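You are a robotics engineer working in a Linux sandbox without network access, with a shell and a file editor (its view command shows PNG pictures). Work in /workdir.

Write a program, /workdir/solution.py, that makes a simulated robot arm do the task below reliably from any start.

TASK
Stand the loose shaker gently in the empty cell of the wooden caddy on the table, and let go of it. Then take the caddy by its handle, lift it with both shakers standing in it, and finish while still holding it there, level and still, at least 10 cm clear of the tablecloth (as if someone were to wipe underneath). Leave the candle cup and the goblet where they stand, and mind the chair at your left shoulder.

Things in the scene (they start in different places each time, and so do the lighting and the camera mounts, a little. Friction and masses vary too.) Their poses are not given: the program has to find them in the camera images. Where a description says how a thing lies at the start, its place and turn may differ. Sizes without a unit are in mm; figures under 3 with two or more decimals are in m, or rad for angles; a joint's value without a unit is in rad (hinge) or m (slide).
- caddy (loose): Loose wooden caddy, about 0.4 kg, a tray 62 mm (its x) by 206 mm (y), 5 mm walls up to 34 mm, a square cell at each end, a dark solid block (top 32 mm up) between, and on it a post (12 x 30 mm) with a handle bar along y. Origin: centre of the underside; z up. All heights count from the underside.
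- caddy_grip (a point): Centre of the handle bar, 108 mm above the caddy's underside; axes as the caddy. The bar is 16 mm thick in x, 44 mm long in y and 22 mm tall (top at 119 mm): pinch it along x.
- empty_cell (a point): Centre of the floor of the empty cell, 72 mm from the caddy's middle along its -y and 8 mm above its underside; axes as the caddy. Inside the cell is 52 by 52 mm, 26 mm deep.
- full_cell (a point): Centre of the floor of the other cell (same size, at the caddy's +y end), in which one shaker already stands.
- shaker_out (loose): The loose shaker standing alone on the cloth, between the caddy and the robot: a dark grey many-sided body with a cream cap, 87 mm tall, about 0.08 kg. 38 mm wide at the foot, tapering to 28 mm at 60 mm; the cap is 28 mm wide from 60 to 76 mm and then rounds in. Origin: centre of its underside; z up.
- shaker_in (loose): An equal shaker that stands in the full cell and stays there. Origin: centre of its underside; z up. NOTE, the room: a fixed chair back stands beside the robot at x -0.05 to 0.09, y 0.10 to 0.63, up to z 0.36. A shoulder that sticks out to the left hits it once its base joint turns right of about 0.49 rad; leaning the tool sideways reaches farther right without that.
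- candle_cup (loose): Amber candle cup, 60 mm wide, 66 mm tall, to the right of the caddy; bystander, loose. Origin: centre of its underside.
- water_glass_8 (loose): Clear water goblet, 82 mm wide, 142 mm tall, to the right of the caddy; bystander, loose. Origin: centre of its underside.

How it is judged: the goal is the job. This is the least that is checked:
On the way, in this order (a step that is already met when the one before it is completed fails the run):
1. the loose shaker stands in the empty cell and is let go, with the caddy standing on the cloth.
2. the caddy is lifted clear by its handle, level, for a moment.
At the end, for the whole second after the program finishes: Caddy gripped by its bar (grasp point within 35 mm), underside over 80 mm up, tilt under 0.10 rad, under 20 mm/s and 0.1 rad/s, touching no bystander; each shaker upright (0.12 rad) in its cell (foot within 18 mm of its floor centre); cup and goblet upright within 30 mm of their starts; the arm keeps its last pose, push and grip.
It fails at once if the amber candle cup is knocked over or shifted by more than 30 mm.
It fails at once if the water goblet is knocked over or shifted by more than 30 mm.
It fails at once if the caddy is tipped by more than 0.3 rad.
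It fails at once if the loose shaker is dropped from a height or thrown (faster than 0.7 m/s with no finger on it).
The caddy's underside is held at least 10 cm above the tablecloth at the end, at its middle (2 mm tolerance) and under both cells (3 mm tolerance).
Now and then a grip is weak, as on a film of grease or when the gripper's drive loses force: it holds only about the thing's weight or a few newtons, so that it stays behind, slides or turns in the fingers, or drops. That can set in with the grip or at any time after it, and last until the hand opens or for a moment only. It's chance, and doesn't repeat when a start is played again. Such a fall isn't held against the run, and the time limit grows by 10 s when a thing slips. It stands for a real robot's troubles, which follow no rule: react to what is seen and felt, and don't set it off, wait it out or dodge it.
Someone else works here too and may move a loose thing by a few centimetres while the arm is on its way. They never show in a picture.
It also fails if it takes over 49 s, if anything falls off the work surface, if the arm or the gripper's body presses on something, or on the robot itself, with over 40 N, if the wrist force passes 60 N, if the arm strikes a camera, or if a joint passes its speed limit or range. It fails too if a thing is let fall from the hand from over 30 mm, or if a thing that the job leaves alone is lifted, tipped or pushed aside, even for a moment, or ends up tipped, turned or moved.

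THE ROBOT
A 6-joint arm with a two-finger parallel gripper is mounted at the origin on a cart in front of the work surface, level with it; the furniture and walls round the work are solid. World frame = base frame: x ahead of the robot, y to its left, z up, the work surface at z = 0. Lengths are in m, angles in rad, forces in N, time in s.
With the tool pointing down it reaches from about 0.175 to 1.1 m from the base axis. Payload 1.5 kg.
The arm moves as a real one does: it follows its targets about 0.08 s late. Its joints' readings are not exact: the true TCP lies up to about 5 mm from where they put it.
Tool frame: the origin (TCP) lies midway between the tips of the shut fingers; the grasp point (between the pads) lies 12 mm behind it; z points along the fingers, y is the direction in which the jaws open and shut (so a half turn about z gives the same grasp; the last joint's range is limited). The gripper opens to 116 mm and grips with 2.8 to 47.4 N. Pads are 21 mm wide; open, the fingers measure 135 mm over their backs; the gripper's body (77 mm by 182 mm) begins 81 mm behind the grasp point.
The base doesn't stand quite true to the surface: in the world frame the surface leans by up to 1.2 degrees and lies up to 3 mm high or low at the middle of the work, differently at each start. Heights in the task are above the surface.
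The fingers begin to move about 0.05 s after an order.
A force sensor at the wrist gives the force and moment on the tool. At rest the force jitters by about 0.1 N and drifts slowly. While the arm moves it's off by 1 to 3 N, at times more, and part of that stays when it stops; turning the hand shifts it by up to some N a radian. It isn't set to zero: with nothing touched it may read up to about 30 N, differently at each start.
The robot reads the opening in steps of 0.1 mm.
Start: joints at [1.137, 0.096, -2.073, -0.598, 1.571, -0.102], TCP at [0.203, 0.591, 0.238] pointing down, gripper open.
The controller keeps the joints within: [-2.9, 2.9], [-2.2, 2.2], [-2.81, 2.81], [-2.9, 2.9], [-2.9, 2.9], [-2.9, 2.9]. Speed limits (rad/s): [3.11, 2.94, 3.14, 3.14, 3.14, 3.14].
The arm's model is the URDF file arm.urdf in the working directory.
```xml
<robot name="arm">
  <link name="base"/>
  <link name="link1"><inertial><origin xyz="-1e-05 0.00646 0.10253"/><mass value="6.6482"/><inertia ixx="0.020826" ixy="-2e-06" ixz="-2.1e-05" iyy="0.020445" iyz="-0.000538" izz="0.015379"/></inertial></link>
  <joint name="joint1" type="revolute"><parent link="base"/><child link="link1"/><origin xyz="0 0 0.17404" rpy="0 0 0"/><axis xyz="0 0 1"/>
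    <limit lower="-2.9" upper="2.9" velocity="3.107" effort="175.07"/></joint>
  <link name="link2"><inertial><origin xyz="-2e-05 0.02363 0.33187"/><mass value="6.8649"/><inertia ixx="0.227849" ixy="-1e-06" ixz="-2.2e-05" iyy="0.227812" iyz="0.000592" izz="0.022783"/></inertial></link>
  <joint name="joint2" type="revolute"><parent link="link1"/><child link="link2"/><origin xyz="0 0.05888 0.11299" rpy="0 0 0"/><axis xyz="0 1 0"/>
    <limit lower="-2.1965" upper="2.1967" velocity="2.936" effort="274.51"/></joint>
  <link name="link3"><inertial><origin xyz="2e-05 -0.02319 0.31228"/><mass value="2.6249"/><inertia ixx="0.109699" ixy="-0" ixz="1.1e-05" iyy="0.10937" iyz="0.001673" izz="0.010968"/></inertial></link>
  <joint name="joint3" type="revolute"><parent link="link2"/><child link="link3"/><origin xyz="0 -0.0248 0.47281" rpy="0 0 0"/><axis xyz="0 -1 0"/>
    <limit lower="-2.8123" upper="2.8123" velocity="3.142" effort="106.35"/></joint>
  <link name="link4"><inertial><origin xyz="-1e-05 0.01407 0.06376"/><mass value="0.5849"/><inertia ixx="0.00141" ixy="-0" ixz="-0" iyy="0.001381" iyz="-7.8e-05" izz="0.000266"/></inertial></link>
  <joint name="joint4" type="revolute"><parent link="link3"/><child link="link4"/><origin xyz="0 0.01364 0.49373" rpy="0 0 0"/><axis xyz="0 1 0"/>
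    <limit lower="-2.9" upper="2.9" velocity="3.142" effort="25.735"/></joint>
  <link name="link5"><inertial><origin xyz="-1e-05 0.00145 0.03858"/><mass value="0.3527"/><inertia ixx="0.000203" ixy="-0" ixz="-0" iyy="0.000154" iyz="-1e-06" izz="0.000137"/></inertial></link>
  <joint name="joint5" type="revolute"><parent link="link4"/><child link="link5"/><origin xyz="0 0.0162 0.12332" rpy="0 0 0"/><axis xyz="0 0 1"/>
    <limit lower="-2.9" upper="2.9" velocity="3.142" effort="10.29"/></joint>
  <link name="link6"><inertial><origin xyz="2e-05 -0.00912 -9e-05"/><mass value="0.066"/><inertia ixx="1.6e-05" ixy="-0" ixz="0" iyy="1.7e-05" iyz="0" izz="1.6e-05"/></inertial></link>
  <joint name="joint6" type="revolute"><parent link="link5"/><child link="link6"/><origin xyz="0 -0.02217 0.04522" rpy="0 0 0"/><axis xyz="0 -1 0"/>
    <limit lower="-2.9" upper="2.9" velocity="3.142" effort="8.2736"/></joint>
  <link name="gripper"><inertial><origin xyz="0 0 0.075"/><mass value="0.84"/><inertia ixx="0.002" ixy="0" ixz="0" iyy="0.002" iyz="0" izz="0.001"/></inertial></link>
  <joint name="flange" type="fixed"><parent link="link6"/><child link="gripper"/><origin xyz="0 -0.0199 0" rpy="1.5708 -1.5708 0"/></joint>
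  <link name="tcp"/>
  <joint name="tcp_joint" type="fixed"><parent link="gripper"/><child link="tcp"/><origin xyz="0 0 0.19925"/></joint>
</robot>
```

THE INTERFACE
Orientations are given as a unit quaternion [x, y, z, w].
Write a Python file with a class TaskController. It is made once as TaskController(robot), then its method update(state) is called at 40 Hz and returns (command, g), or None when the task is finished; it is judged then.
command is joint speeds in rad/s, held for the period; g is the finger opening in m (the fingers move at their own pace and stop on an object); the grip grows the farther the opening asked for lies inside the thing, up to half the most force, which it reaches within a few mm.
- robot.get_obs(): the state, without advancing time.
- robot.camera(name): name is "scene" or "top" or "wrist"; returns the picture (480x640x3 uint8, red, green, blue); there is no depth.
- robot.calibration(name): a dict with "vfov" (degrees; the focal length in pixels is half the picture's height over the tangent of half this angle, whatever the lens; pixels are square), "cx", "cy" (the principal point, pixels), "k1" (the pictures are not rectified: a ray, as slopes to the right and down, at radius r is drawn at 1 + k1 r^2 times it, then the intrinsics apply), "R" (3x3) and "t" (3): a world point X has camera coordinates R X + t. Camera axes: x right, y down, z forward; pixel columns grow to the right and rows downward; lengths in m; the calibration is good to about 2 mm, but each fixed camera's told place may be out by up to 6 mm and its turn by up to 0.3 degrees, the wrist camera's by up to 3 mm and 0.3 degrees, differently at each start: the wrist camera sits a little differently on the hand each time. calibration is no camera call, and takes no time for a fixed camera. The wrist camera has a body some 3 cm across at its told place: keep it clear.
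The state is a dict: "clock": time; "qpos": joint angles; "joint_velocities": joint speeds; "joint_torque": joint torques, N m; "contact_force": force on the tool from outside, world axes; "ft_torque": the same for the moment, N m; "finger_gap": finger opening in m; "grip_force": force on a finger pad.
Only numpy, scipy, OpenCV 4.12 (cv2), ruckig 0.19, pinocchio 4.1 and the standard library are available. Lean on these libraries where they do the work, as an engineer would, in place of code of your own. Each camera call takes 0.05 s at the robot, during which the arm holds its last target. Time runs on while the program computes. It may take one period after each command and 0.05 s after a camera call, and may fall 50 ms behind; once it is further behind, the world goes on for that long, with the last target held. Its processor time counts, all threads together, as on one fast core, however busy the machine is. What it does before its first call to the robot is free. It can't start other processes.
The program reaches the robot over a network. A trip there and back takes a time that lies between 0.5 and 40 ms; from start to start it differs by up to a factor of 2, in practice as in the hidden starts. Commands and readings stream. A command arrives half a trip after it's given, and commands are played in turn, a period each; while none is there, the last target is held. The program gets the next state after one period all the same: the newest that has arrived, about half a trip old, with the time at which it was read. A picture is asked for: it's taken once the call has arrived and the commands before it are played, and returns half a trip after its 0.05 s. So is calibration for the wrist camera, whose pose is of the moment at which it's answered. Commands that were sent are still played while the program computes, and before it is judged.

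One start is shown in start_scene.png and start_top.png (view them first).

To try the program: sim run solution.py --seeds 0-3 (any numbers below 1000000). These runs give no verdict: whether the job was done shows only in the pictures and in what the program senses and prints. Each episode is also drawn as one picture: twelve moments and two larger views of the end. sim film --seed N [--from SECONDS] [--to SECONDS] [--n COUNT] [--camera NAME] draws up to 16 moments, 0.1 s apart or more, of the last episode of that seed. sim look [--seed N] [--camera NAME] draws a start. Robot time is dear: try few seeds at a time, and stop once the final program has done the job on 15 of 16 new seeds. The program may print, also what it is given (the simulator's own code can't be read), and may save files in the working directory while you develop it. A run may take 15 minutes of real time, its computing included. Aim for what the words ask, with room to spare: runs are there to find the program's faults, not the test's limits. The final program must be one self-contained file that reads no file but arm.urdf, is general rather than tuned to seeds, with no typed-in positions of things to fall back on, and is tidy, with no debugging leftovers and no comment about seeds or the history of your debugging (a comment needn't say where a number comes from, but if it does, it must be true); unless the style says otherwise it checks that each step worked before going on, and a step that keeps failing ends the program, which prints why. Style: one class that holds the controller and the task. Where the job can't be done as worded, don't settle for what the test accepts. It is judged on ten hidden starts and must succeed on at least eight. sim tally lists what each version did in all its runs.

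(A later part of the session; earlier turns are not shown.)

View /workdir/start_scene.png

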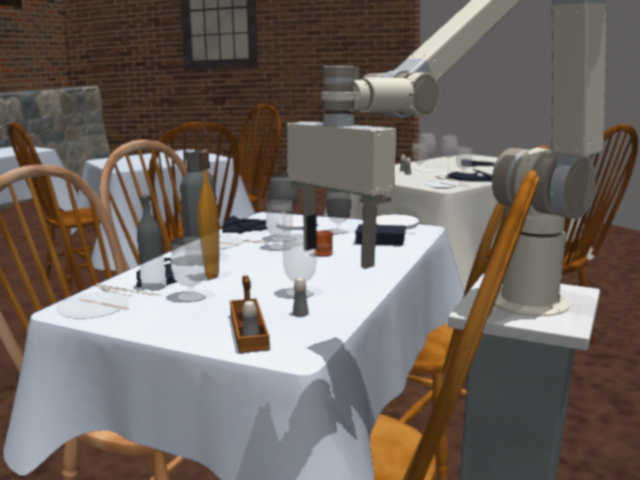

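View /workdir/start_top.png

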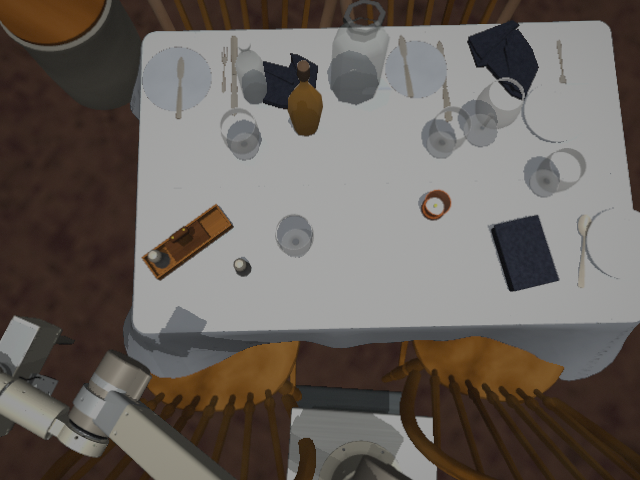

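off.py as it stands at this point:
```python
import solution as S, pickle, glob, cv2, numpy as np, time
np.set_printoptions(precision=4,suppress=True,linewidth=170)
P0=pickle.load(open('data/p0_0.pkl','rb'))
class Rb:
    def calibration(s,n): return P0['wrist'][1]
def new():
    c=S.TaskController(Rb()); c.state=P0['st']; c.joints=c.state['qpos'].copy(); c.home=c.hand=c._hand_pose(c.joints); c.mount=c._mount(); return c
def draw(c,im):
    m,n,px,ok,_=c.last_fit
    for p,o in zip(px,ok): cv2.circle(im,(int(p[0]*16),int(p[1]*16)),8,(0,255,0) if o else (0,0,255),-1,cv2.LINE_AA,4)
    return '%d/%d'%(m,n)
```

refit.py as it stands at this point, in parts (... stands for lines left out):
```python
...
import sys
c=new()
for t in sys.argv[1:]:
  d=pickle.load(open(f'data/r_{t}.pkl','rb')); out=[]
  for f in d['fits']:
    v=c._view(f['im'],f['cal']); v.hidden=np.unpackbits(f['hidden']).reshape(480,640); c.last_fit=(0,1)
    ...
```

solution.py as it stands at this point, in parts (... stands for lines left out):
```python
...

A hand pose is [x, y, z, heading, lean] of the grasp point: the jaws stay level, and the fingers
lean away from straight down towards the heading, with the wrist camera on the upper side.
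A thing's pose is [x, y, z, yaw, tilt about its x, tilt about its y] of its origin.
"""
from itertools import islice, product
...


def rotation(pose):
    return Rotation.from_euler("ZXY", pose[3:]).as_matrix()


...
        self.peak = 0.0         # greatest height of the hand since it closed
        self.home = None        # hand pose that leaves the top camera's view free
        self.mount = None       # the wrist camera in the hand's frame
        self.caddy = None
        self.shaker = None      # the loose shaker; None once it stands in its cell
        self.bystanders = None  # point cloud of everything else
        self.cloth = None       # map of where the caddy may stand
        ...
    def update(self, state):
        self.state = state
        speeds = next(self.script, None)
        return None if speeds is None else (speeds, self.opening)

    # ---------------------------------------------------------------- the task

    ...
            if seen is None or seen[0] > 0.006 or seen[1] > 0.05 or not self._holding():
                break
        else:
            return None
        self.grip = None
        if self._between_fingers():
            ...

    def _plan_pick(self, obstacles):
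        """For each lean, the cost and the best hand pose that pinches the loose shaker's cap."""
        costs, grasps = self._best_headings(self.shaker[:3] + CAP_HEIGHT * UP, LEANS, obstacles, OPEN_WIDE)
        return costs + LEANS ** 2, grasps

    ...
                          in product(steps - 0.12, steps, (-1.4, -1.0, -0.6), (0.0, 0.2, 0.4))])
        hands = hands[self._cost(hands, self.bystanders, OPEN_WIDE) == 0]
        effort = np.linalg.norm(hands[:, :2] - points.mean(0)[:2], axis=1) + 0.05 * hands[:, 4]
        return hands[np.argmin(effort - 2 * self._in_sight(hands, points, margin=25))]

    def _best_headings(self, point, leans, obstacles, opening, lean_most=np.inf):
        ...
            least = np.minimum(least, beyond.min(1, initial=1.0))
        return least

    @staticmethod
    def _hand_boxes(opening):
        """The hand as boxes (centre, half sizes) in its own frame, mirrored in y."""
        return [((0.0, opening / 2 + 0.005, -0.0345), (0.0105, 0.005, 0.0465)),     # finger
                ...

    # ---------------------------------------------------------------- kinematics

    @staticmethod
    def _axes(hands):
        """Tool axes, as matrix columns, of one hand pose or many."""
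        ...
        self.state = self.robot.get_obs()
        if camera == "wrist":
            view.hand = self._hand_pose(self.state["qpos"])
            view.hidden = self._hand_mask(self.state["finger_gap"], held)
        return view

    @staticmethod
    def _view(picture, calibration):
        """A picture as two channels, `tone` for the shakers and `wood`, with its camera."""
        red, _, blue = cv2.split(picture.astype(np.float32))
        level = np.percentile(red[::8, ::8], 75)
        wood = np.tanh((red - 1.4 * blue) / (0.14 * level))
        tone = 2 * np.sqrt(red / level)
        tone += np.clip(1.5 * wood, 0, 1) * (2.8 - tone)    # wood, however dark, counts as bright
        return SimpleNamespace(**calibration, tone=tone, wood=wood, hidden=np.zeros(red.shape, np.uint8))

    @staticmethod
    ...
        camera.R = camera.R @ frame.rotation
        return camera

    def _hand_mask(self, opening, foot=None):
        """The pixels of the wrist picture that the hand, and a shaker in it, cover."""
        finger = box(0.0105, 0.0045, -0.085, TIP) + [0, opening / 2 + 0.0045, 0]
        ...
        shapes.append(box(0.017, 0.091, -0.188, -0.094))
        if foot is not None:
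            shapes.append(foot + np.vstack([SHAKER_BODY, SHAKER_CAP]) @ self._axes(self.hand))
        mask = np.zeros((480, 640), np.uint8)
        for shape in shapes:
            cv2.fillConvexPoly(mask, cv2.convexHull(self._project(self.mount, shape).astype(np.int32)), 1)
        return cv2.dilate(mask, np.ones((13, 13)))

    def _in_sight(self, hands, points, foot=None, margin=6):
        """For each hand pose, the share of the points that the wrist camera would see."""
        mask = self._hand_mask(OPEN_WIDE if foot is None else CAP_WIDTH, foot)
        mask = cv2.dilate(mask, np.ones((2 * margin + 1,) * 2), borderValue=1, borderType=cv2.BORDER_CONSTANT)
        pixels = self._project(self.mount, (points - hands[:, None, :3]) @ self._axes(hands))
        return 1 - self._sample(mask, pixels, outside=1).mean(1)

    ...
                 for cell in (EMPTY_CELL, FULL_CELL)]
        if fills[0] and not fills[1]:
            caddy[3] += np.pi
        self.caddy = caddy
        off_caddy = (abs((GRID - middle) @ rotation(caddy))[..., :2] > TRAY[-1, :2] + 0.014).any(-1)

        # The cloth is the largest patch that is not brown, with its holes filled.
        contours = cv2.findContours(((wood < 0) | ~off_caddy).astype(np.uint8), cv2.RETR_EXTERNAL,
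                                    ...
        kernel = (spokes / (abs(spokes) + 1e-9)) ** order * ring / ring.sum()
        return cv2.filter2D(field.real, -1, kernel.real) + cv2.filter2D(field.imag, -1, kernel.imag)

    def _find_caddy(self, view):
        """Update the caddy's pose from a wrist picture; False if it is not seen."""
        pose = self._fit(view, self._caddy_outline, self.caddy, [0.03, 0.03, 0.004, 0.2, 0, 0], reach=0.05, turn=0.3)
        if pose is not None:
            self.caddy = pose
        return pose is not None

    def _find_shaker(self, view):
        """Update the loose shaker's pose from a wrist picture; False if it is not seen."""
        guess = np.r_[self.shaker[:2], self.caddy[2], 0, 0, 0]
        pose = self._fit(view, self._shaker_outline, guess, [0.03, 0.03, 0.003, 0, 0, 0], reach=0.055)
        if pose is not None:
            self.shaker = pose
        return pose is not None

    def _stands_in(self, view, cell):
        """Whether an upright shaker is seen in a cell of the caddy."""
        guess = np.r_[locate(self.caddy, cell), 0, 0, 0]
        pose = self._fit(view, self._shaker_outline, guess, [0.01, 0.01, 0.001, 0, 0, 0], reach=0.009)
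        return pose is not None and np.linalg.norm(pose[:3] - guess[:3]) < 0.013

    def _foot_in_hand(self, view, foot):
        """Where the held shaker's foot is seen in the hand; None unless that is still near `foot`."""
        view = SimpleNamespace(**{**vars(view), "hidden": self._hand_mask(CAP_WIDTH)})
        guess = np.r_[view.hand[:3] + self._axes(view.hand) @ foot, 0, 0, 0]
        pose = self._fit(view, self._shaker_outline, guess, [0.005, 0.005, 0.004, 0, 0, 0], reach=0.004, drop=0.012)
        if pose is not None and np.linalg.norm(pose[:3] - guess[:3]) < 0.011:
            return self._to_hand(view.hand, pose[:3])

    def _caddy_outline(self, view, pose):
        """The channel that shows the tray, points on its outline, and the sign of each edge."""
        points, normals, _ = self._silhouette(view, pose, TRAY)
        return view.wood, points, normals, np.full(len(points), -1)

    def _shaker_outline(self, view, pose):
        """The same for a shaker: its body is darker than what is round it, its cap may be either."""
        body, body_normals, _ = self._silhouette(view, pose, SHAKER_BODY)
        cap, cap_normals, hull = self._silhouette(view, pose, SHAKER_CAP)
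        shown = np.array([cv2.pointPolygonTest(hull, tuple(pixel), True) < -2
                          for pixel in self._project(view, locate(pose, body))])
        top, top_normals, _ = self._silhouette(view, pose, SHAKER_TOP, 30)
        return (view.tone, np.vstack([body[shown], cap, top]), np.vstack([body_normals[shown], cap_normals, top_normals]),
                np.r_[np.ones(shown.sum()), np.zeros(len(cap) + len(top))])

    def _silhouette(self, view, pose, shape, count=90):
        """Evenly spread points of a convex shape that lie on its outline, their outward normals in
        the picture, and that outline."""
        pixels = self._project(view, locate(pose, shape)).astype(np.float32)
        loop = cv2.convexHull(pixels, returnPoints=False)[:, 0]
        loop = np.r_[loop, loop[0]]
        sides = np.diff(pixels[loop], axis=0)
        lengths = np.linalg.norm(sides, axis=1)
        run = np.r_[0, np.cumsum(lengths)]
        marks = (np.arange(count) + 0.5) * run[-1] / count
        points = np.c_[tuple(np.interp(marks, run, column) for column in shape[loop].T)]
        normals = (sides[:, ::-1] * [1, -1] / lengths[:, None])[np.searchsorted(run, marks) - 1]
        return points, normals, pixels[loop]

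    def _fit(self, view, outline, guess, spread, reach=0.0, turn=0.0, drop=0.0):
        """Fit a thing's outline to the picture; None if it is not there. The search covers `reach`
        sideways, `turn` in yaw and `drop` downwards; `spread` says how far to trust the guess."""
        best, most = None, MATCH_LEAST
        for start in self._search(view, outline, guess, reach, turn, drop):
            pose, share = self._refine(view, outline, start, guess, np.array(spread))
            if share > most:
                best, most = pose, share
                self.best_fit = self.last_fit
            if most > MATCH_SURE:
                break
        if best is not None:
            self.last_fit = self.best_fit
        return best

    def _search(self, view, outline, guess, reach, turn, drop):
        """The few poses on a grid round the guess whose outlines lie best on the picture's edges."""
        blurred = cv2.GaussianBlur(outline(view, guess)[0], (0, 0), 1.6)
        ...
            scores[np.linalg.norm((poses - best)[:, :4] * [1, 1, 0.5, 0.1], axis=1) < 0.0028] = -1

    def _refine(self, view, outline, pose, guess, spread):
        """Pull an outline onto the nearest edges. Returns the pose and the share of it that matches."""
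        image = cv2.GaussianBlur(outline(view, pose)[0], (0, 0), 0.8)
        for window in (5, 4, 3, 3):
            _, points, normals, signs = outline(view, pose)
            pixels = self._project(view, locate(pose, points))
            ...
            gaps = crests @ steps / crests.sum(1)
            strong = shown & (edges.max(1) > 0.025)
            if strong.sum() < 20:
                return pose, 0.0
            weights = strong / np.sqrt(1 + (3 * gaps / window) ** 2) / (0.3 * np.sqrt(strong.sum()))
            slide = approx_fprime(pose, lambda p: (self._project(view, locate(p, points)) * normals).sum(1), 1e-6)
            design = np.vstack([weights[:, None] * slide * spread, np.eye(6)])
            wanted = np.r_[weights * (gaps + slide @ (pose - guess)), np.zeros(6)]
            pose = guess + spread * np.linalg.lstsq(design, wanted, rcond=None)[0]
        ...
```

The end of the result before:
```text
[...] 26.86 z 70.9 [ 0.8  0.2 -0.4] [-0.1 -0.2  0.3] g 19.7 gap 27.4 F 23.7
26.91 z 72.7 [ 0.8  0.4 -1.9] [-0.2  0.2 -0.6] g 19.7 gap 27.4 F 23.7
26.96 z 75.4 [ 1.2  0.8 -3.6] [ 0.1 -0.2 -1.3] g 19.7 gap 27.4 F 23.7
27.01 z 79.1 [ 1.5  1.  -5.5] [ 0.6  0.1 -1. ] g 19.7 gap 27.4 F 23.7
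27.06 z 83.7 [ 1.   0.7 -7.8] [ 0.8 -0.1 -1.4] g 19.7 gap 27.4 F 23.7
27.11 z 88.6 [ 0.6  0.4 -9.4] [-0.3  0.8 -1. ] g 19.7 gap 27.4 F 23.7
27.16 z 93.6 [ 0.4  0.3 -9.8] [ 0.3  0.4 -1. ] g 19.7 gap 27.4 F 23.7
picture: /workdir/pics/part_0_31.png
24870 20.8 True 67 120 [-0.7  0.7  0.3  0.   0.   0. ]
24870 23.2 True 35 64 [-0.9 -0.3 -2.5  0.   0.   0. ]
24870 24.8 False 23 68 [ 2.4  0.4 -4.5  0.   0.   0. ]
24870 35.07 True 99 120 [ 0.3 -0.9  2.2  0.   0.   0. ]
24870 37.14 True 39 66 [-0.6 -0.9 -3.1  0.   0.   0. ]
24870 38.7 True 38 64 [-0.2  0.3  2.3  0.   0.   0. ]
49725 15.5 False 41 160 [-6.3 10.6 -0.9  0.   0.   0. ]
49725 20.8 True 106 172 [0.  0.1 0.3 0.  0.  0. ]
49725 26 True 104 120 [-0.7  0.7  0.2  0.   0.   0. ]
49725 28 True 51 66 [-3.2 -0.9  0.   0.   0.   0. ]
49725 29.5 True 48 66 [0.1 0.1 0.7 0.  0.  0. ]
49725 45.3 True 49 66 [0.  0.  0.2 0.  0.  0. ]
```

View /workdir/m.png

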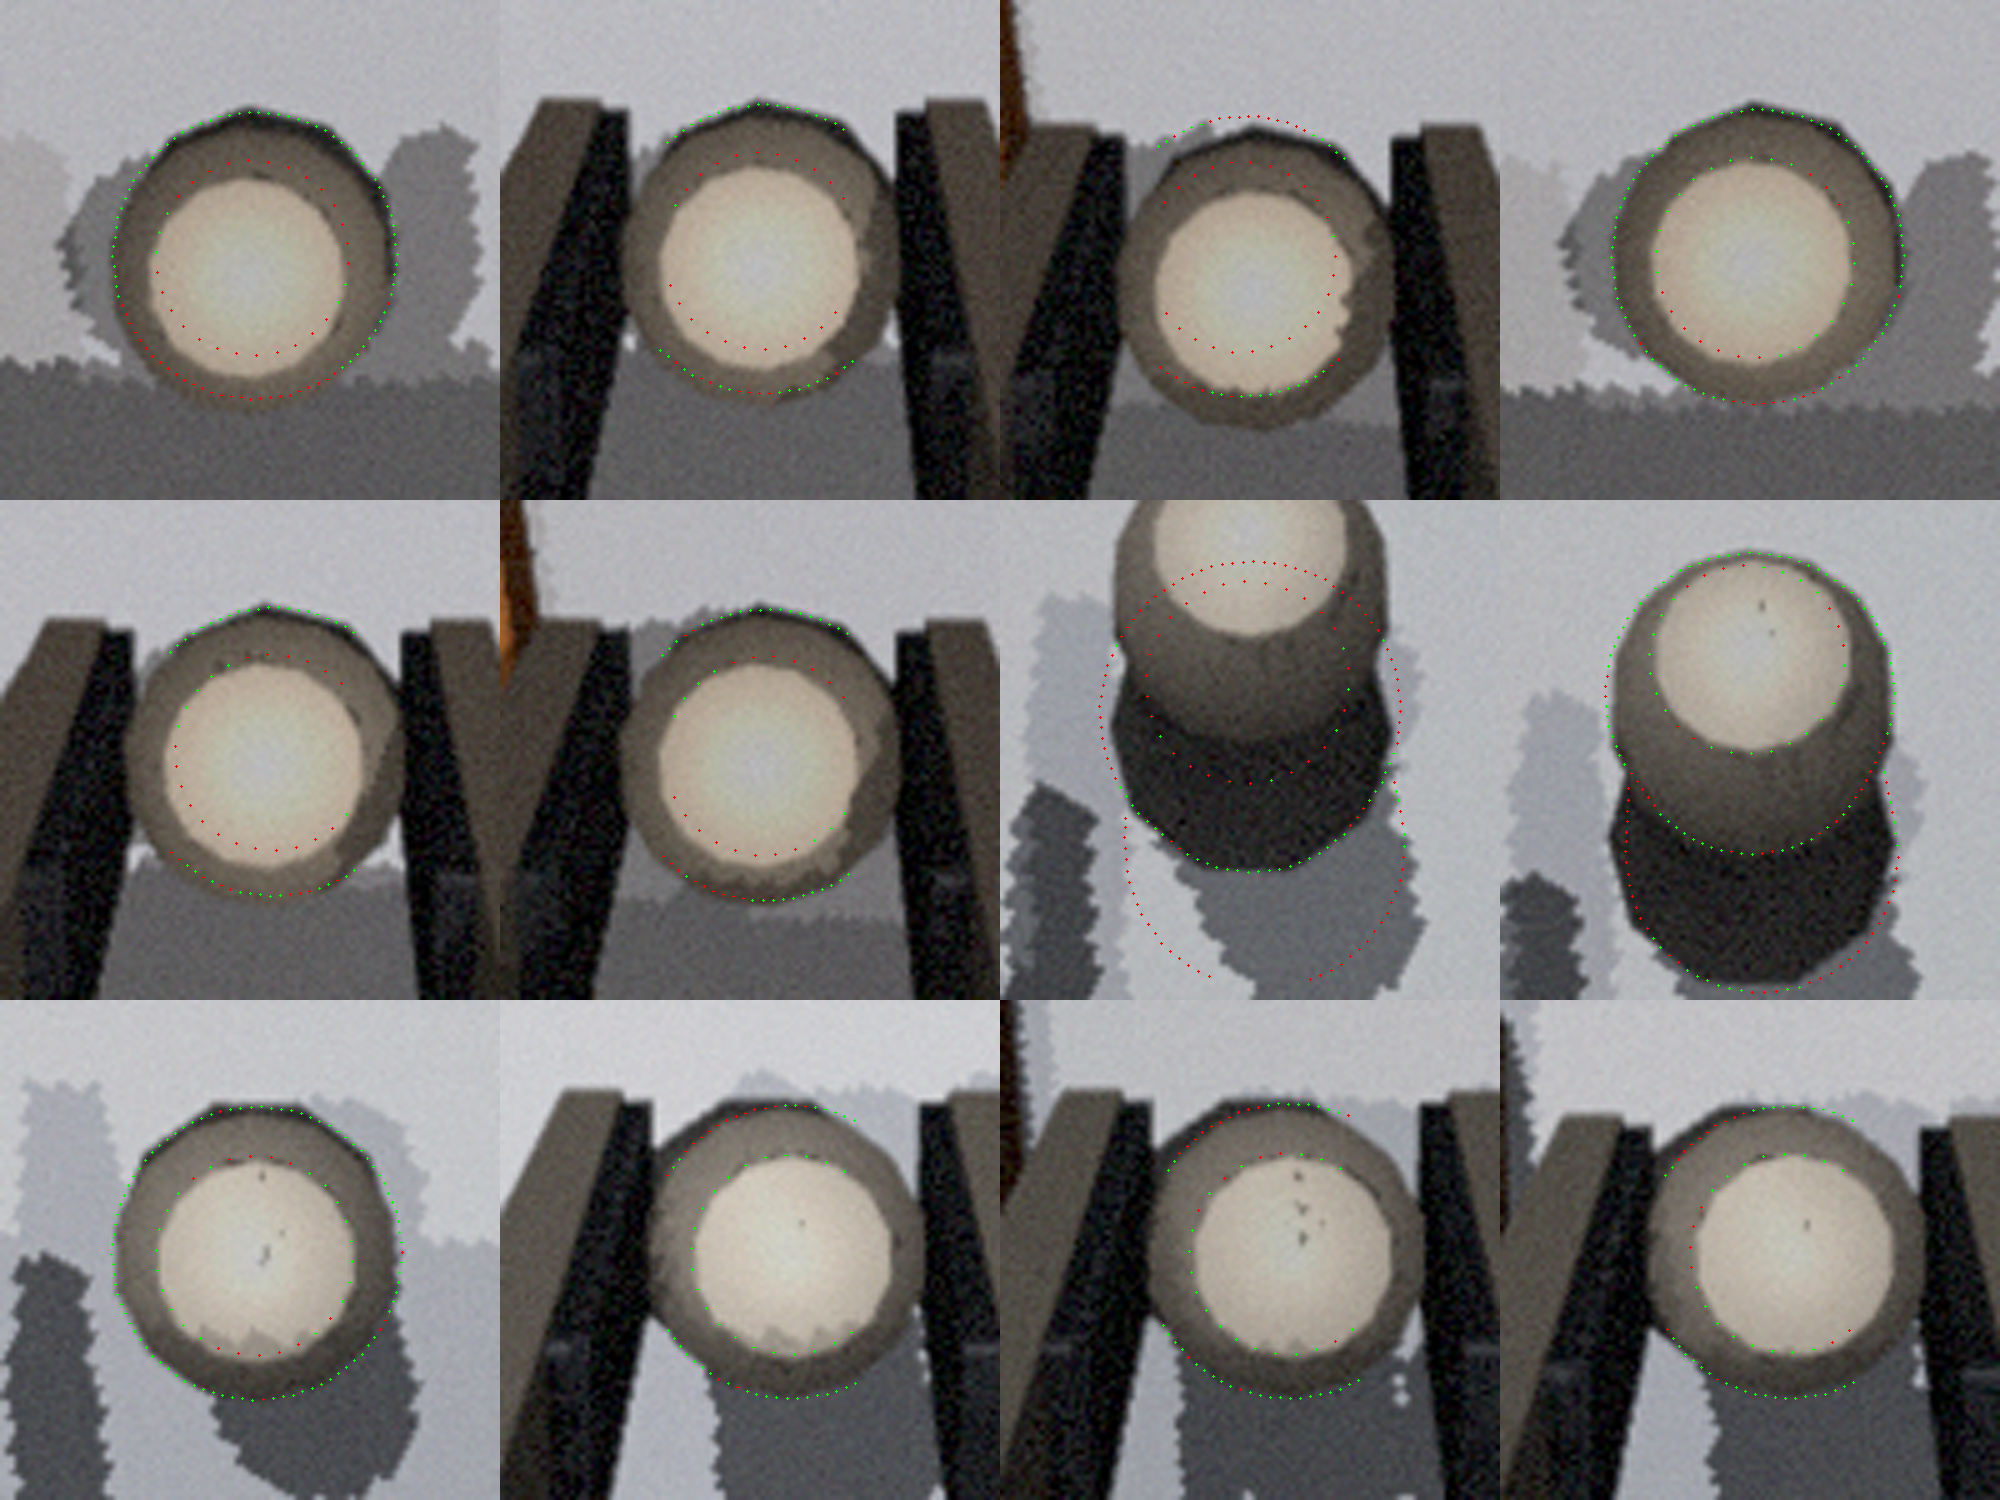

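```bash
cd /workdir; export OMP_NUM_THREADS=1 OPENBLAS_NUM_THREADS=1; cp solution.py v1.py; python3 - <<'E'
s=open('solution.py').read()
def rep(a,b,n=1):
    global s
    assert s.count(a)>=1,a
    s=s.replace(a,b)
def between(a,b,new):
    global s
    i=s.index(a); j=s.index(b,i); s=s[:i]+new+s[j:]
rep('A thing\'s pose is [x, y, z, yaw, tilt about its x, tilt about its y] of its origin.','A thing\'s pose is [x, y, z, yaw, tilt about world x, tilt about world y] of its origin.')
rep('Rotation.from_euler("ZXY", pose[3:])','Rotation.from_euler("zxy", pose[3:])')
between('    def _find_caddy(self','    def _caddy_outline(self','''    def _find_caddy(self, view):
        """Update the caddy's pose from a wrist picture; False if it is not seen."""
        pose = self._find_standing(view, self._caddy_outline, self.caddy, 0.001, turn=0.3)
        self.caddy = self.caddy if pose is None else pose
        return pose is not None

    def _find_shaker(self, view):
        """Update the loose shaker's pose from a wrist picture; False if it is not seen."""
        pose = self._find_standing(view, self._shaker_outline, self.shaker, 0.0015)
        self.shaker = self.shaker if pose is None else pose
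        return pose is not None

    def _find_standing(self, view, outline, last, height_error, turn=0.0):
        """Fit a thing that stands on the cloth near its `last` pose. Each fit also improves the
        estimate of the cloth's plane, as a step of a Kalman filter."""
        lever = np.eye(3)
        lever[0, 1:] = last[1] - self.plane.origin[1], self.plane.origin[0] - last[0]
        root = np.linalg.cholesky(self.plane.covariance)
        guess, shared = last.copy(), np.zeros((6, 3))
        guess[[2, 4, 5]], shared[[2, 4, 5]] = lever @ self.plane.mean, lever @ root
        own = np.diag([0.03, 0.03, height_error, turn, 0.004, 0.004])
        fit = self._fit(view, outline, guess, np.c_[shared, own], reach=0.055, turn=turn)
        if fit is None:
            return None
        self.plane.mean = self.plane.mean + root @ fit.step[:3]
        self.plane.covariance = root @ fit.covariance[:3, :3] @ root.T + np.diag([0.0005, 0.001, 0.001]) ** 2
        return fit.pose

    def _stands_in(self, view, cell):
        """Whether an upright shaker is seen in a cell of the caddy."""
        guess = np.r_[locate(self.caddy, cell), self.caddy[3:]]
        fit = self._fit(view, self._shaker_outline, guess, np.diag([0.01, 0.01, 0.002, 0, 0.015, 0.015]), reach=0.01)
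        return fit is not None and np.linalg.norm(fit.pose[:3] - guess[:3]) < 0.014

    def _foot_in_hand(self, view, foot):
        """Where the held shaker's foot is seen in the hand; None unless that is still near `foot`."""
        view = SimpleNamespace(**{**vars(view), "hidden": self._hand_mask(CAP_WIDTH, margin=2)})
        guess = np.r_[view.hand[:3] + self._axes(view.hand) @ foot, self.shaker[3:]]
        fit = self._fit(view, self._shaker_outline, guess, np.diag([0.0015, 0.0015, 0.004, 0, 0.025, 0.025]),
                        reach=0.004, drop=0.012)
        if fit is not None and np.linalg.norm(fit.pose[:3] - guess[:3]) < 0.012:
            return self._to_hand(view.hand, fit.pose[:3])

    def _align_camera(self, view):
        """Measure on the finger pads how far sideways of its told place the wrist camera sits."""
        side = self.state["finger_gap"] / 2

        def outline(_, __):
            edge = np.linspace([0.008, side, TIP], [-0.008, side, TIP], 20)
            edge = np.vstack([edge, np.linspace([-0.0105, side, TIP - 0.004], [-0.0105, side, -0.025], 20)])
            points = np.vstack([edge, edge * [1, -1, 1]])
            along = np.gradient(self._project(self.mount, points).reshape(4, 20, 2), axis=1).reshape(-1, 2)
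            normals = along[:, ::-1] * [1, -1] / np.linalg.norm(along, axis=1, keepdims=True)
            return view.shade, points, -normals * np.sign(normals[:, :1] * points[:, 1:2]), np.ones(len(points))

        bare = SimpleNamespace(**vars(self.mount), hidden=np.zeros_like(view.hidden))
        fit = self._fit(bare, outline, np.zeros(6), np.diag([0.003, 0.003, 0.003, 0, 0, 0]), reach=0.0046)
        if fit is not None:
            self.camera_offsets.append(fit.pose[1])

''')
between('    def _fit(self','    def _search(self','''    def _fit(self, view, outline, guess, spread, reach=0.0, turn=0.0, drop=0.0):
        """Fit a thing's outline to the picture; None if it is not there. The search covers `reach`
        sideways, `turn` in yaw and `drop` downwards. The columns of `spread` are the likely errors
        of the guess; the fit's `step` and `covariance` count in those columns."""
        best = None
        for start in self._search(view, outline, guess, reach, turn, drop):
            fit = self._refine(view, outline, start, guess, spread)
            if fit is not None and fit.share > (MATCH_LEAST if best is None else best.share):
                best = fit
                if best.share > MATCH_SURE:
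                    break
        return best

''')
rep('"""Pull an outline onto the nearest edges. Returns the pose and the share of it that matches."""','"""Pull an outline onto the nearest edges, and say what share of it matches them."""')
rep('''                return pose, 0.0
''','''                return None
''')
between('            design = np.vstack([weights','    @staticmethod\n    def _polarise','''            design = weights[:, None] * slide @ spread
            covariance = np.linalg.inv(design.T @ design + np.eye(spread.shape[1]))
            step = covariance @ design.T @ (weights * (gaps + slide @ (pose - guess)))
            pose = guess + spread @ step
        matched = strong & (abs(gaps) < 1.3)
        return SimpleNamespace(pose=pose, step=step, covariance=covariance, dbg=(pixels[shown], matched[shown], gaps[shown]),
                               share=matched.sum() / max(shown.sum(), 0.35 * len(points)))

''')
rep("for window in (5, 4, 3, 3):","for window in (6, 5, 4, 3, 3):")
rep('''        tone = 2 * np.sqrt(red / level)
        tone += np.clip(1.5 * wood, 0, 1) * (2.8 - tone)    # wood, however dark, counts as bright
        return SimpleNamespace(**calibration, tone=tone,''','''        shade = 2 * np.sqrt(red / level)
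        tone = shade + np.clip(1.5 * wood, 0, 1) * (2.8 - shade)    # wood, however dark, counts as bright
        return SimpleNamespace(**calibration, shade=shade, tone=tone,''')
rep('''            view.hidden = self._hand_mask(self.state["finger_gap"], held)
''','''            view.hidden = self._hand_mask(self.state["finger_gap"], held)
            if len(self.camera_offsets) < 3 and self.state["finger_gap"] > OPEN_WIDE - 0.001:
                self._align_camera(view)
            view.t = view.t + self.mount.R[:, 1] * np.median(self.camera_offsets or 0.0)
''')
rep('def _hand_mask(self, opening, foot=None):','def _hand_mask(self, opening, foot=None, margin=6):')
rep('''        mask = np.zeros((480, 640), np.uint8)
        for shape in shapes:
            cv2.fillConvexPoly(mask, cv2.convexHull(self._project(self.mount, shape).astype(np.int32)), 1)
        return cv2.dilate(mask, np.ones((13, 13)))''','''        mask = np.zeros((480, 640), np.uint8)
        for shape in shapes:
            pixels = self._project(self.mount, shape + [0, np.median(self.camera_offsets or 0.0), 0])
            cv2.fillConvexPoly(mask, cv2.convexHull(pixels.astype(np.int32)), 1)
        return cv2.dilate(mask, np.ones((2 * margin + 1,) * 2), borderType=cv2.BORDER_CONSTANT, borderValue=1)''')
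rep('''        mask = self._hand_mask(OPEN_WIDE if foot is None else CAP_WIDTH, foot)
        mask = cv2.dilate(mask, np.ones((2 * margin + 1,) * 2), borderValue=1, borderType=cv2.BORDER_CONSTANT)
''','''        mask = self._hand_mask(OPEN_WIDE if foot is None else CAP_WIDTH, foot, margin)
''')
rep("foot=None, margin=6):\n        \"\"\"For each hand pose, the share","foot=None, margin=14):\n        \"\"\"For each hand pose, the share")
rep("self._in_sight(hands, points, margin=25)","self._in_sight(hands, points, margin=35)")
rep('''        self.caddy = caddy
''','''        self.caddy = caddy
        self.plane = SimpleNamespace(origin=middle, mean=np.zeros(3), covariance=np.diag([0.004, 0.011, 0.011]) ** 2)
''')
rep('''        self.caddy = None
''','''        self.camera_offsets = []
        self.plane = None       # the cloth: height at an origin and two tilts, with their covariance
        self.caddy = None
''')
rep("self._best_headings(self.shaker[:3] + CAP_HEIGHT * UP, LEANS","self._best_headings(locate(self.shaker, CAP_HEIGHT * UP), LEANS")
open('solution.py','w').write(s)
E
cat > replay.py <<'E'
# replay the recorded wrist pictures through the current vision code
from off import *
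import sys
def replay(t,verbose=True,keep=None):
    d=pickle.load(open(f'data/r_{t}.pkl','rb')); c=new(); c._map_table(c._view(*d['tops'][0])); clocks=np.array([l[0]['clock'] for l in d['log']])
    fit0=c._fit
    def spy(*a,**k):
        c.lf=fit0(*a,**k); c.la=(a,k); return c.lf
    c._fit=spy; lastt=None
    for f in d['fits']:
        if f['kind']=='outline': continue
        st=d['log'][min(np.searchsorted(clocks,f['t']),len(clocks)-1)][0]; c.state=st; c.hand=f['hand']
        v=c._view(f['im'],f['cal']); v.hand=f['hand']; v.hidden=np.unpackbits(f['hidden']).reshape(480,640)
        if st['finger_gap']>.065 and f['t']!=lastt:
            c._align_camera(v)
            if verbose: print('   align',None if c.lf is None else (round(c.lf.share,2),(c.lf.pose[:3]*1000).round(1)))
        lastt=f['t']
        v.t=v.t+c.mount.R[:,1]*np.median(c.camera_offsets[:3] or 0.)
        r=f['k'].get('reach',0)
        if r>.03 and 'caddy' in f['kind']: c.caddy[[0,1,3]]=f['guess'][[0,1,3]]; c._find_caddy(v); k='caddy'
        elif r>.03: c.shaker[:2]=f['guess'][:2]; c._find_shaker(v); k='shaker'; foot=c._to_hand(v.hand,c.shaker[:3])
        elif 'drop' in f['k'] and 'shaker' in f['kind']: c._foot_in_hand(v,foot); k='inhand'
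        elif 'shaker' in f['kind']: c._stands_in(v,S.EMPTY_CELL); k='incell'
        else: continue
        g=c.la[0][2]
        if keep is not None and c.lf is not None: keep.append((k,v,c.lf,g,c.la[0][3],f['im'],t,f['t']))
        if verbose: print('%5.1f %-7s %.2f>'%(f['t'],k,max(f['shares'])),None if c.lf is None else '%.2f %s d%s'%(c.lf.share,(c.lf.pose*1000).round(1),((c.lf.pose-g)[:3]*1000).round(1)),'plane',(c.plane.mean*1000).round(1),(np.sqrt(np.diag(c.plane.covariance))*1000).round(1))
if __name__=='__main__':
    for t in sys.argv[1:]: print(t); replay(t)
E
python3 replay.py 24870 49725 10185 33850
```

```text
24870
   align (np.float64(1.0), array([ 1.4,  0.5, -0.8]))
  2.6 caddy   0.99> 0.99 [ 514.9  326.3   -2.7 1033.5    2.    -0.8] d[-1.1 -1.7 -2.7] plane [-2.6  1.7 -0.7] [ 2.  10.8 10.7]
  2.6 shaker  0.80> 0.83 [515.3 154.5  -2.7   0.   -1.4  -4.5] d[ 1.3 -1.5  0.2] plane [-2.8 -1.  -4. ] [2.  9.6 9. ]
   align (np.float64(1.0), array([ 1.3,  0.5, -1.2]))
  4.3 caddy   1.00> 1.00 [ 515.3  325.2   -3.  1033.4   -1.2   -4.3] d[ 0.9 -1.  -0.2] plane [-3.  -1.2 -4.3] [1.7 9.6 8.9]
   align (np.float64(1.0), array([ 1.3,  0.5, -1.1]))
  5.5 caddy   1.00> 1.00 [ 515.7  325.2   -2.6 1032.3   -1.4   -4.8] d[0.7 0.5 0.4] plane [-2.7 -1.4 -4.7] [1.4 9.5 8.8]
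 10.7 caddy   1.00> 1.00 [ 515.2  407.7   -3.1 1034.3   -2.2   -4.9] d[ 0.9  1.5 -0.3] plane [-2.9 -2.2 -4.9] [1.4 9.1 8.7]
   align (np.float64(1.0), array([ 1.4,  0.5, -1.3]))
 13.3 shaker  0.88> 0.87 [514.9 152.7  -0.6   0.   -5.4  -4.9] d[ 0.4 -1.7  1.9] plane [-2.3 -5.6 -4.9] [1.4 8.3 7.4]
   align (np.float64(1.0), array([ 1.4,  0.4, -1.3]))
 14.6 shaker  0.85> 0.86 [514.6 153.9   0.5   0.   -8.   -4.6] d[0.5 0.9 1.8] plane [-1.7 -8.2 -4.8] [1.3 7.5 6.5]
   align (np.float64(1.0), array([ 1.3,  0.5, -1.2]))
 20.8 shaker  0.56> 0.62 [433.6 255.6  -1.2   0.   -5.3  -4.1] d[-0.3  1.5  0.3] plane [-1.5 -5.9 -4. ] [1.4 6.3 6.3]
 23.2 inhand  0.55> 0.57 [432.7 255.6  45.5   0.    5.3   3.4] d[ 0.6 -1.1 -0.8] plane [-1.5 -5.9 -4. ] [1.4 6.3 6.3]
 24.8 caddy   1.00> 1.00 [ 514.7  407.9   -2.9 1038.3   -6.2   -3.9] d[-0.3  0.7 -0.9] plane [-2.  -6.6 -4. ] [1.3 6.4 6.3]
 24.8 inhand  0.39> 0.70 [507.  333.6  50.2   0.   -3.8   2.1] d[ 0.8 -0.5  2.4] plane [-2.  -6.6 -4. ] [1.3 6.4 6.3]
   align (np.float64(1.0), array([ 1.5,  0.5, -1.5]))
 32.3 caddy   0.91> 0.93 [ 514.6  408.8   -3.5 1032.4   -7.3   -4.9] d[-0.4  0.8 -0.9] plane [-2.6 -7.6 -4.7] [1.2 6.  6.3]
 32.3 shaker  0.87> 0.89 [433.9 256.   -2.5   0.   -8.8  -4.7] d[ 0.8  1.2 -0.1] plane [-2.6 -8.4 -4.8] [1.3 5.6 5.9]
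   align (np.float64(1.0), array([ 1.4,  0.5, -1.1]))
 33.8 shaker  0.78> 0.85 [432.9 256.3  -1.6   0.   -8.4  -3.7] d[0.1 0.5 0.8] plane [-2.3 -8.5 -3.9] [1.4 5.7 5.9]
   align (np.float64(1.0), array([ 1.3,  0.5, -1. ]))
 35.1 shaker  0.82> 0.88 [433.3 255.3  -1.5   0.   -9.4  -3.4] d[ 0.9 -1.3  0.5] plane [-2.1 -9.2 -3.5] [1.3 5.7 5.9]
 37.1 inhand  0.59> 0.68 [433.7 254.7  48.4   0.  -15.4  -5.4] d[ 0.2 -0.5 -1.7] plane [-2.1 -9.2 -3.5] [1.3 5.7 5.9]
 38.7 caddy   0.95> 0.94 [ 515.1  408.2   -3.8 1036.4   -8.9   -3.1] d[ 0.8 -0.6 -0.9] plane [-2.7 -9.3 -3.1] [1.3 5.8 5.9]
 38.7 inhand  0.59> 0.95 [507.7 334.1  49.8   0.  -13.8 -10. ] d[ 0.2 -0.3 -0.2] plane [-2.7 -9.3 -3.1] [1.3 5.8 5.9]
   align (np.float64(1.0), array([ 1.5,  0.5, -1.5]))
 43.9 caddy   0.94> 0.94 [ 515.1  407.9   -3.4 1033.2   -9.5   -3.4] d[-0.3 -0.2 -0. ] plane [-2.7 -9.4 -3.3] [1.2 5.5 5.9]
 43.9 incell  0.76> 0.90 [ 579.6  373.4    5.5 1033.2   -4.5   -9.2] d[2.7 2.2 0.4] plane [-2.7 -9.4 -3.3] [1.2 5.5 5.9]
   align (np.float64(1.0), array([ 1.5,  0.4, -1.3]))
 45.2 caddy   1.00> 1.00 [ 515.1  407.9   -3.2 1033.4   -9.6   -4. ] d[0.2 0.2 0.2] plane [-2.5 -9.5 -3.8] [1.1 5.5 5.9]
 45.2 incell  0.78> 0.84 [ 579.5  373.5    5.2 1033.4   -6.2   -9.3] d[ 2.5  2.4 -0.2] plane [-2.5 -9.5 -3.8] [1.1 5.5 5.9]
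49725
   align (np.float64(1.0), array([ 0.9,  2.7, -1.1]))
  2.4 caddy   0.91> 0.91 [639.6 227.9  -1.1 800.6   0.2  -3.2] d[-12.4  -0.1  -1.1] plane [-1.1  0.2 -2.8] [ 2.3 10.8 10.5]
  2.4 shaker  0.83> 0.84 [437.8 183.7  -2.7   0.    0.2  -7.7] d[-6.2 17.7 -1. ] plane [-1.2  0.2 -7. ] [ 2.3 10.5  9. ]
   align (np.float64(1.0), array([ 0.9,  2.8, -0.9]))
  4.0 caddy   1.00> 1.00 [641.8 224.7  -0.4 792.5   0.7  -7.4] d[ 3.8 -0.9  0.9] plane [-0.4  0.8 -7.2] [ 1.8 10.3  9. ]
   align (np.float64(1.0), array([ 0.8,  2.8, -0.8]))
  5.3 caddy   0.93> 0.93 [641.7 225.3   0.5 793.1   0.9  -8. ] d[2.  2.5 1. ] plane [ 0.3  1.  -7.8] [ 1.4 10.2  8.9]
 11.2 caddy   0.76> 0.76 [476.  388.8  -0.9 796.3   0.8  -7.7] d[-2.1  3.2 -0. ] plane [ 0.3  0.8 -7.7] [ 1.5 10.1  8.8]
   align (np.float64(1.0), array([ 0.9,  2.7, -1.2]))
 14.2 shaker  0.63> 0.83 [438.2 183.7  -3.    0.    1.9 -14.6] d[ 2.3  1.8 -1.6] plane [  0.1   1.8 -13.6] [1.5 8.  6.5]
   align (np.float64(1.0), array([ 0.9,  2.7, -1.1]))
 15.5 shaker  0.51> 0.80 [438.8 183.5  -3.3   0.    2.9 -16.6] d[ 4.5  0.6 -0.4] plane [  0.2   2.7 -15.8] [1.4 6.6 5.1]
   align (np.float64(1.0), array([ 0.6,  2.7, -1.1]))
 17.9 caddy   0.80> 0.81 [475.9 393.1  -4.1 798.7  -0.2 -17.1] d[ 3.4  5.4 -1.9] plane [ -0.6  -0.3 -17.1] [1.4 6.2 5.1]
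 17.9 shaker  0.74> 0.88 [438.3 184.3  -4.6   0.    0.1 -18.8] d[ 4.   1.4 -0.3] plane [ -0.5   0.  -18.2] [1.5 5.8 4.9]
   align (np.float64(1.0), array([ 0.9,  2.7, -1.2]))
 19.5 shaker  0.67> 0.85 [439.  183.   -4.3   0.    0.6 -19.3] d[3.5 0.9 0.2] plane [ -0.4   0.4 -18.8] [1.5 5.5 4.5]
   align (np.float64(1.0), array([ 0.9,  2.7, -1.1]))
 20.8 shaker  0.62> 0.86 [439.  183.4  -4.    0.    1.5 -19.5] d[3.7 1.6 0.5] plane [ -0.1   1.  -19.1] [1.5 5.1 4.1]
   align (np.float64(1.0), array([ 0.7,  2.7, -1.1]))
 26.0 shaker  0.87> 0.92 [398.5 224.1  -4.9   0.    0.8 -19.1] d[3.2 2.2 0.2] plane [ -0.    0.9 -19. ] [1.5 5.  4.2]
 28.0 inhand  0.77> 0.83 [397.5 224.6  46.2   0.   10.6 -38.7] d[-0.4 -0.1  0. ] plane [ -0.    0.9 -19. ] [1.5 5.  4.2]
 29.5 caddy   0.92> 0.92 [476.2 391.6  -3.8 801.8   1.1 -18.9] d[ 1.8  0.7 -0.5] plane [ -0.3   0.8 -19. ] [1.5 5.1 4.3]
 29.5 inhand  0.73> 0.79 [461.5 306.4  45.3   0.   16.2 -35. ] d[-0.5 -0.1  0.2] plane [ -0.3   0.8 -19. ] [1.5 5.1 4.3]
   align (np.float64(1.0), array([ 0.9,  2.7, -0.9]))
 39.2 caddy   0.94> 0.96 [460.8 378.6  -4.  567.2   1.3 -19.6] d[-13.7 -11.4  -0.4] plane [ -0.6   0.9 -19.4] [1.5 5.  4.4]
 39.2 shaker  0.92> 0.96 [397.  225.9  -5.5   0.    1.1 -19. ] d[2.3 3.3 0. ] plane [ -0.6   1.  -19.2] [1.5 4.8 4.2]
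   align (np.float64(1.0), array([ 0.9,  2.7, -1.2]))
 40.7 shaker  0.73> 0.72 [396.7 225.8  -4.3   0.    0.8 -18.5] d[3.6 0.4 1.3] plane [ -0.1   0.7 -18.6] [1.6 4.9 4.3]
   align (np.float64(1.0), array([ 0.7,  2.7, -1.1]))
 42.0 shaker  0.95> 0.94 [397.4 224.5  -5.4   0.    0.3 -18.9] d[ 4.2  0.8 -0.5] plane [ -0.3   0.5 -18.8] [1.6 5.  4.4]
 44.0 inhand  0.71> 0.84 [397.5 224.3  46.7   0.   13.8 -48.1] d[-0.7 -0.6 -0.3] plane [ -0.3   0.5 -18.8] [1.6 5.  4.4]
 45.3 caddy   0.76> 0.76 [461.2 377.2  -4.1 564.8   0.9 -18.8] d[ 3.1 -1.1 -0.2] plane [ -0.4   0.7 -18.8] [1.6 5.  4.5]
 45.3 inhand  0.74> 0.86 [433.6 282.7  45.5   0.   14.  -47. ] d[-0.7 -0.6 -0.4] plane [ -0.4   0.7 -18.8] [1.6 5.  4.5]
   align (np.float64(1.0), array([ 0.8,  2.7, -1.2]))
 55.0 caddy   0.97> 0.97 [461.4 378.2  -3.9 592.8   1.1 -18.6] d[2.  2.1 0.1] plane [ -0.4   1.  -18.7] [1.6 5.  4.6]
 55.0 shaker  0.85> 0.81 [396.1 225.   -5.4   0.    1.5 -17.6] d[ 2.6  1.9 -0.1] plane [ -0.6   1.3 -18.1] [1.6 4.8 4.5]
   align (np.float64(1.0), array([ 0.9,  2.7, -1.1]))
 56.5 shaker  0.75> 0.82 [396.3 225.7  -4.2   0.    1.3 -17.4] d[3.2 2.1 1.1] plane [ -0.2   1.1 -17.5] [1.6 4.9 4.6]
   align (np.float64(1.0), array([ 0.8,  2.7, -1.1]))
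 57.8 shaker  0.97> 0.97 [397.1 224.6  -5.6   0.    1.  -18.1] d[ 4.3  0.5 -0.8] plane [ -0.5   1.2 -18. ] [1.6 4.9 4.6]
10185
   align (np.float64(1.0), array([-2.4,  1.3, -1.6]))
  2.2 caddy   0.90> 0.90 [517.9 415.8  -1.7 141.5   1.   -2.2] d[-14.1   3.8  -1.7] plane [-1.6  0.9 -2. ] [ 2.5 10.6 10.5]
  2.2 shaker  0.77> 0.82 [441.4 354.1  -2.    0.    6.7  -1.2] d[-10.6   6.1  -0.2] plane [-1.6  6.  -1.3] [2.4 8.7 8.9]
   align (np.float64(1.0), array([-2.3,  1.3, -1.4]))
  3.6 shaker  0.70> 0.77 [442.7 354.   -1.4   0.    8.6  -2.3] d[2.1 1.4 0.7] plane [-1.  8. -2.] [2.2 6.9 7.5]
   align (np.float64(1.0), array([-2.4,  1.3, -1.2]))
  4.9 shaker  0.80> 0.89 [442.9 353.4  -0.5   0.    9.9  -3.2] d[1.4 0.7 1.1] plane [-0.1  9.4 -2.8] [1.8 5.8 6.1]
  7.0 inhand  0.84> 0.83 [442.8 353.5  51.8   0.   17.5  -9. ] d[0.2 0.4 1.5] plane [-0.1  9.4 -2.8] [1.8 5.8 6.1]
  8.1 caddy   1.00> 1.00 [520.8 416.2  -0.6 146.2   9.8  -2.9] d[ 3.6  1.5 -0.5] plane [-0.5  9.5 -2.8] [1.7 5.8 6.2]
  8.1 inhand  0.72> 0.83 [450.8 346.8  50.4   0.   15.9 -13.9] d[0.4 0.4 1.6] plane [-0.5  9.5 -2.8] [1.7 5.8 6.2]
   align (np.float64(1.0), array([-2.4,  1.4, -1.6]))
 13.1 caddy   0.91> 0.92 [520.9 415.8   0.2 143.   10.4  -2.9] d[0.7 0.2 0.6] plane [ 0.  10.3 -3. ] [1.4 5.7 6.2]
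 13.1 incell  0.72> 0.61 [534.5 347.3   8.5 143.   10.5  -4.3] d[3.5 2.8 1.1] plane [ 0.  10.3 -3. ] [1.4 5.7 6.2]
   align (np.float64(1.0), array([-2.3,  1.3, -1.7]))
 14.3 caddy   1.00> 1.00 [520.7 415.5   0.7 143.5  10.2  -3.3] d[1.3 0.1 0.7] plane [ 0.5 10.3 -3.2] [1.3 5.6 6.3]
 14.3 incell  0.84> 0.78 [534.4 347.    9.2 143.5  12.   -2.8] d[3.4 2.9 1.1] plane [ 0.5 10.3 -3.2] [1.3 5.6 6.3]
33850
   align (np.float64(1.0), array([-0.5,  1.6,  0.7]))
  2.3 caddy   0.79> 0.82 [410.2 337.1  -5.8 313.6   1.1  -2.3] d[ 2.2  5.1 -5.8] plane [-5.5  1.  -2. ] [ 2.1 10.6 10.9]
  2.3 shaker  0.81> 0.83 [459.4 185.7  -5.5   0.   -0.1  -4.9] d[5.4 5.7 0.1] plane [-5.6  0.2 -4.5] [2.1 8.3 9.8]
   align (np.float64(1.0), array([-0.1,  1.6,  0.2]))
  3.9 shaker  0.85> 0.87 [460.1 182.8  -4.1   0.   -3.6  -3.2] d[ 1.6 -1.5  1.3] plane [-5.  -3.1 -3.6] [1.9 7.2 7.9]
   align (np.float64(1.0), array([-0.3,  1.6,  0.2]))
  5.2 shaker  0.80> 0.86 [459.1 183.   -3.    0.   -6.1  -2.2] d[0.3 1.1 1.3] plane [-4.4 -5.7 -2.8] [1.6 6.1 6.6]
   align (np.float64(1.0), array([-0.2,  1.6,  0.3]))
 10.6 shaker  0.74> 0.79 [358.6 204.2  -3.4   0.   -5.4  -2.3] d[0.5 2.1 0.4] plane [-4.2 -5.6 -2.4] [1.5 5.5 6.5]
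 13.0 inhand  0.97> 0.96 [357.3 204.5  47.2   0.   -3.1  -3.7] d[ 0.  -0.9 -0.3] plane [-4.2 -5.6 -2.4] [1.5 5.5 6.5]
 14.2 caddy   0.91> 0.91 [409.6 335.2  -5.1 320.9  -4.5  -2.3] d[ 0.3 -0.6 -0.9] plane [-4.8 -5.  -2.2] [1.5 5.6 6.6]
 14.2 inhand  0.95> 0.96 [353.9 270.4  45.    0.   -3.3  -3.5] d[-0.1 -0.8 -0.4] plane [-4.8 -5.  -2.2] [1.5 5.6 6.6]
   align (np.float64(1.0), array([-0.2,  1.6,  0.3]))
 19.3 caddy   0.92> 0.94 [409.7 335.7  -4.9 315.7  -4.7  -1.8] d[ 0.2  1.1 -0.1] plane [-4.9 -4.8 -1.9] [1.3 5.5 6.6]
 19.3 incell  0.77> 0.81 [435.  268.2   4.1 315.7  -5.   -0.4] d[3.  0.9 0.6] plane [-4.9 -4.8 -1.9] [1.3 5.5 6.6]
   align (np.float64(1.0), array([-0.2,  1.6,  0.4]))
 20.6 caddy   1.00> 1.00 [410.1 335.9  -4.6 316.5  -4.9  -2. ] d[1.9 0.7 0.3] plane [-4.7 -4.9 -2. ] [1.2 5.5 6.6]
 20.6 incell  0.80> 0.83 [435.3 268.6   4.  316.5  -4.7   1.9] d[2.9 1.1 0.2] plane [-4.7 -4.9 -2. ] [1.2 5.5 6.6]
```

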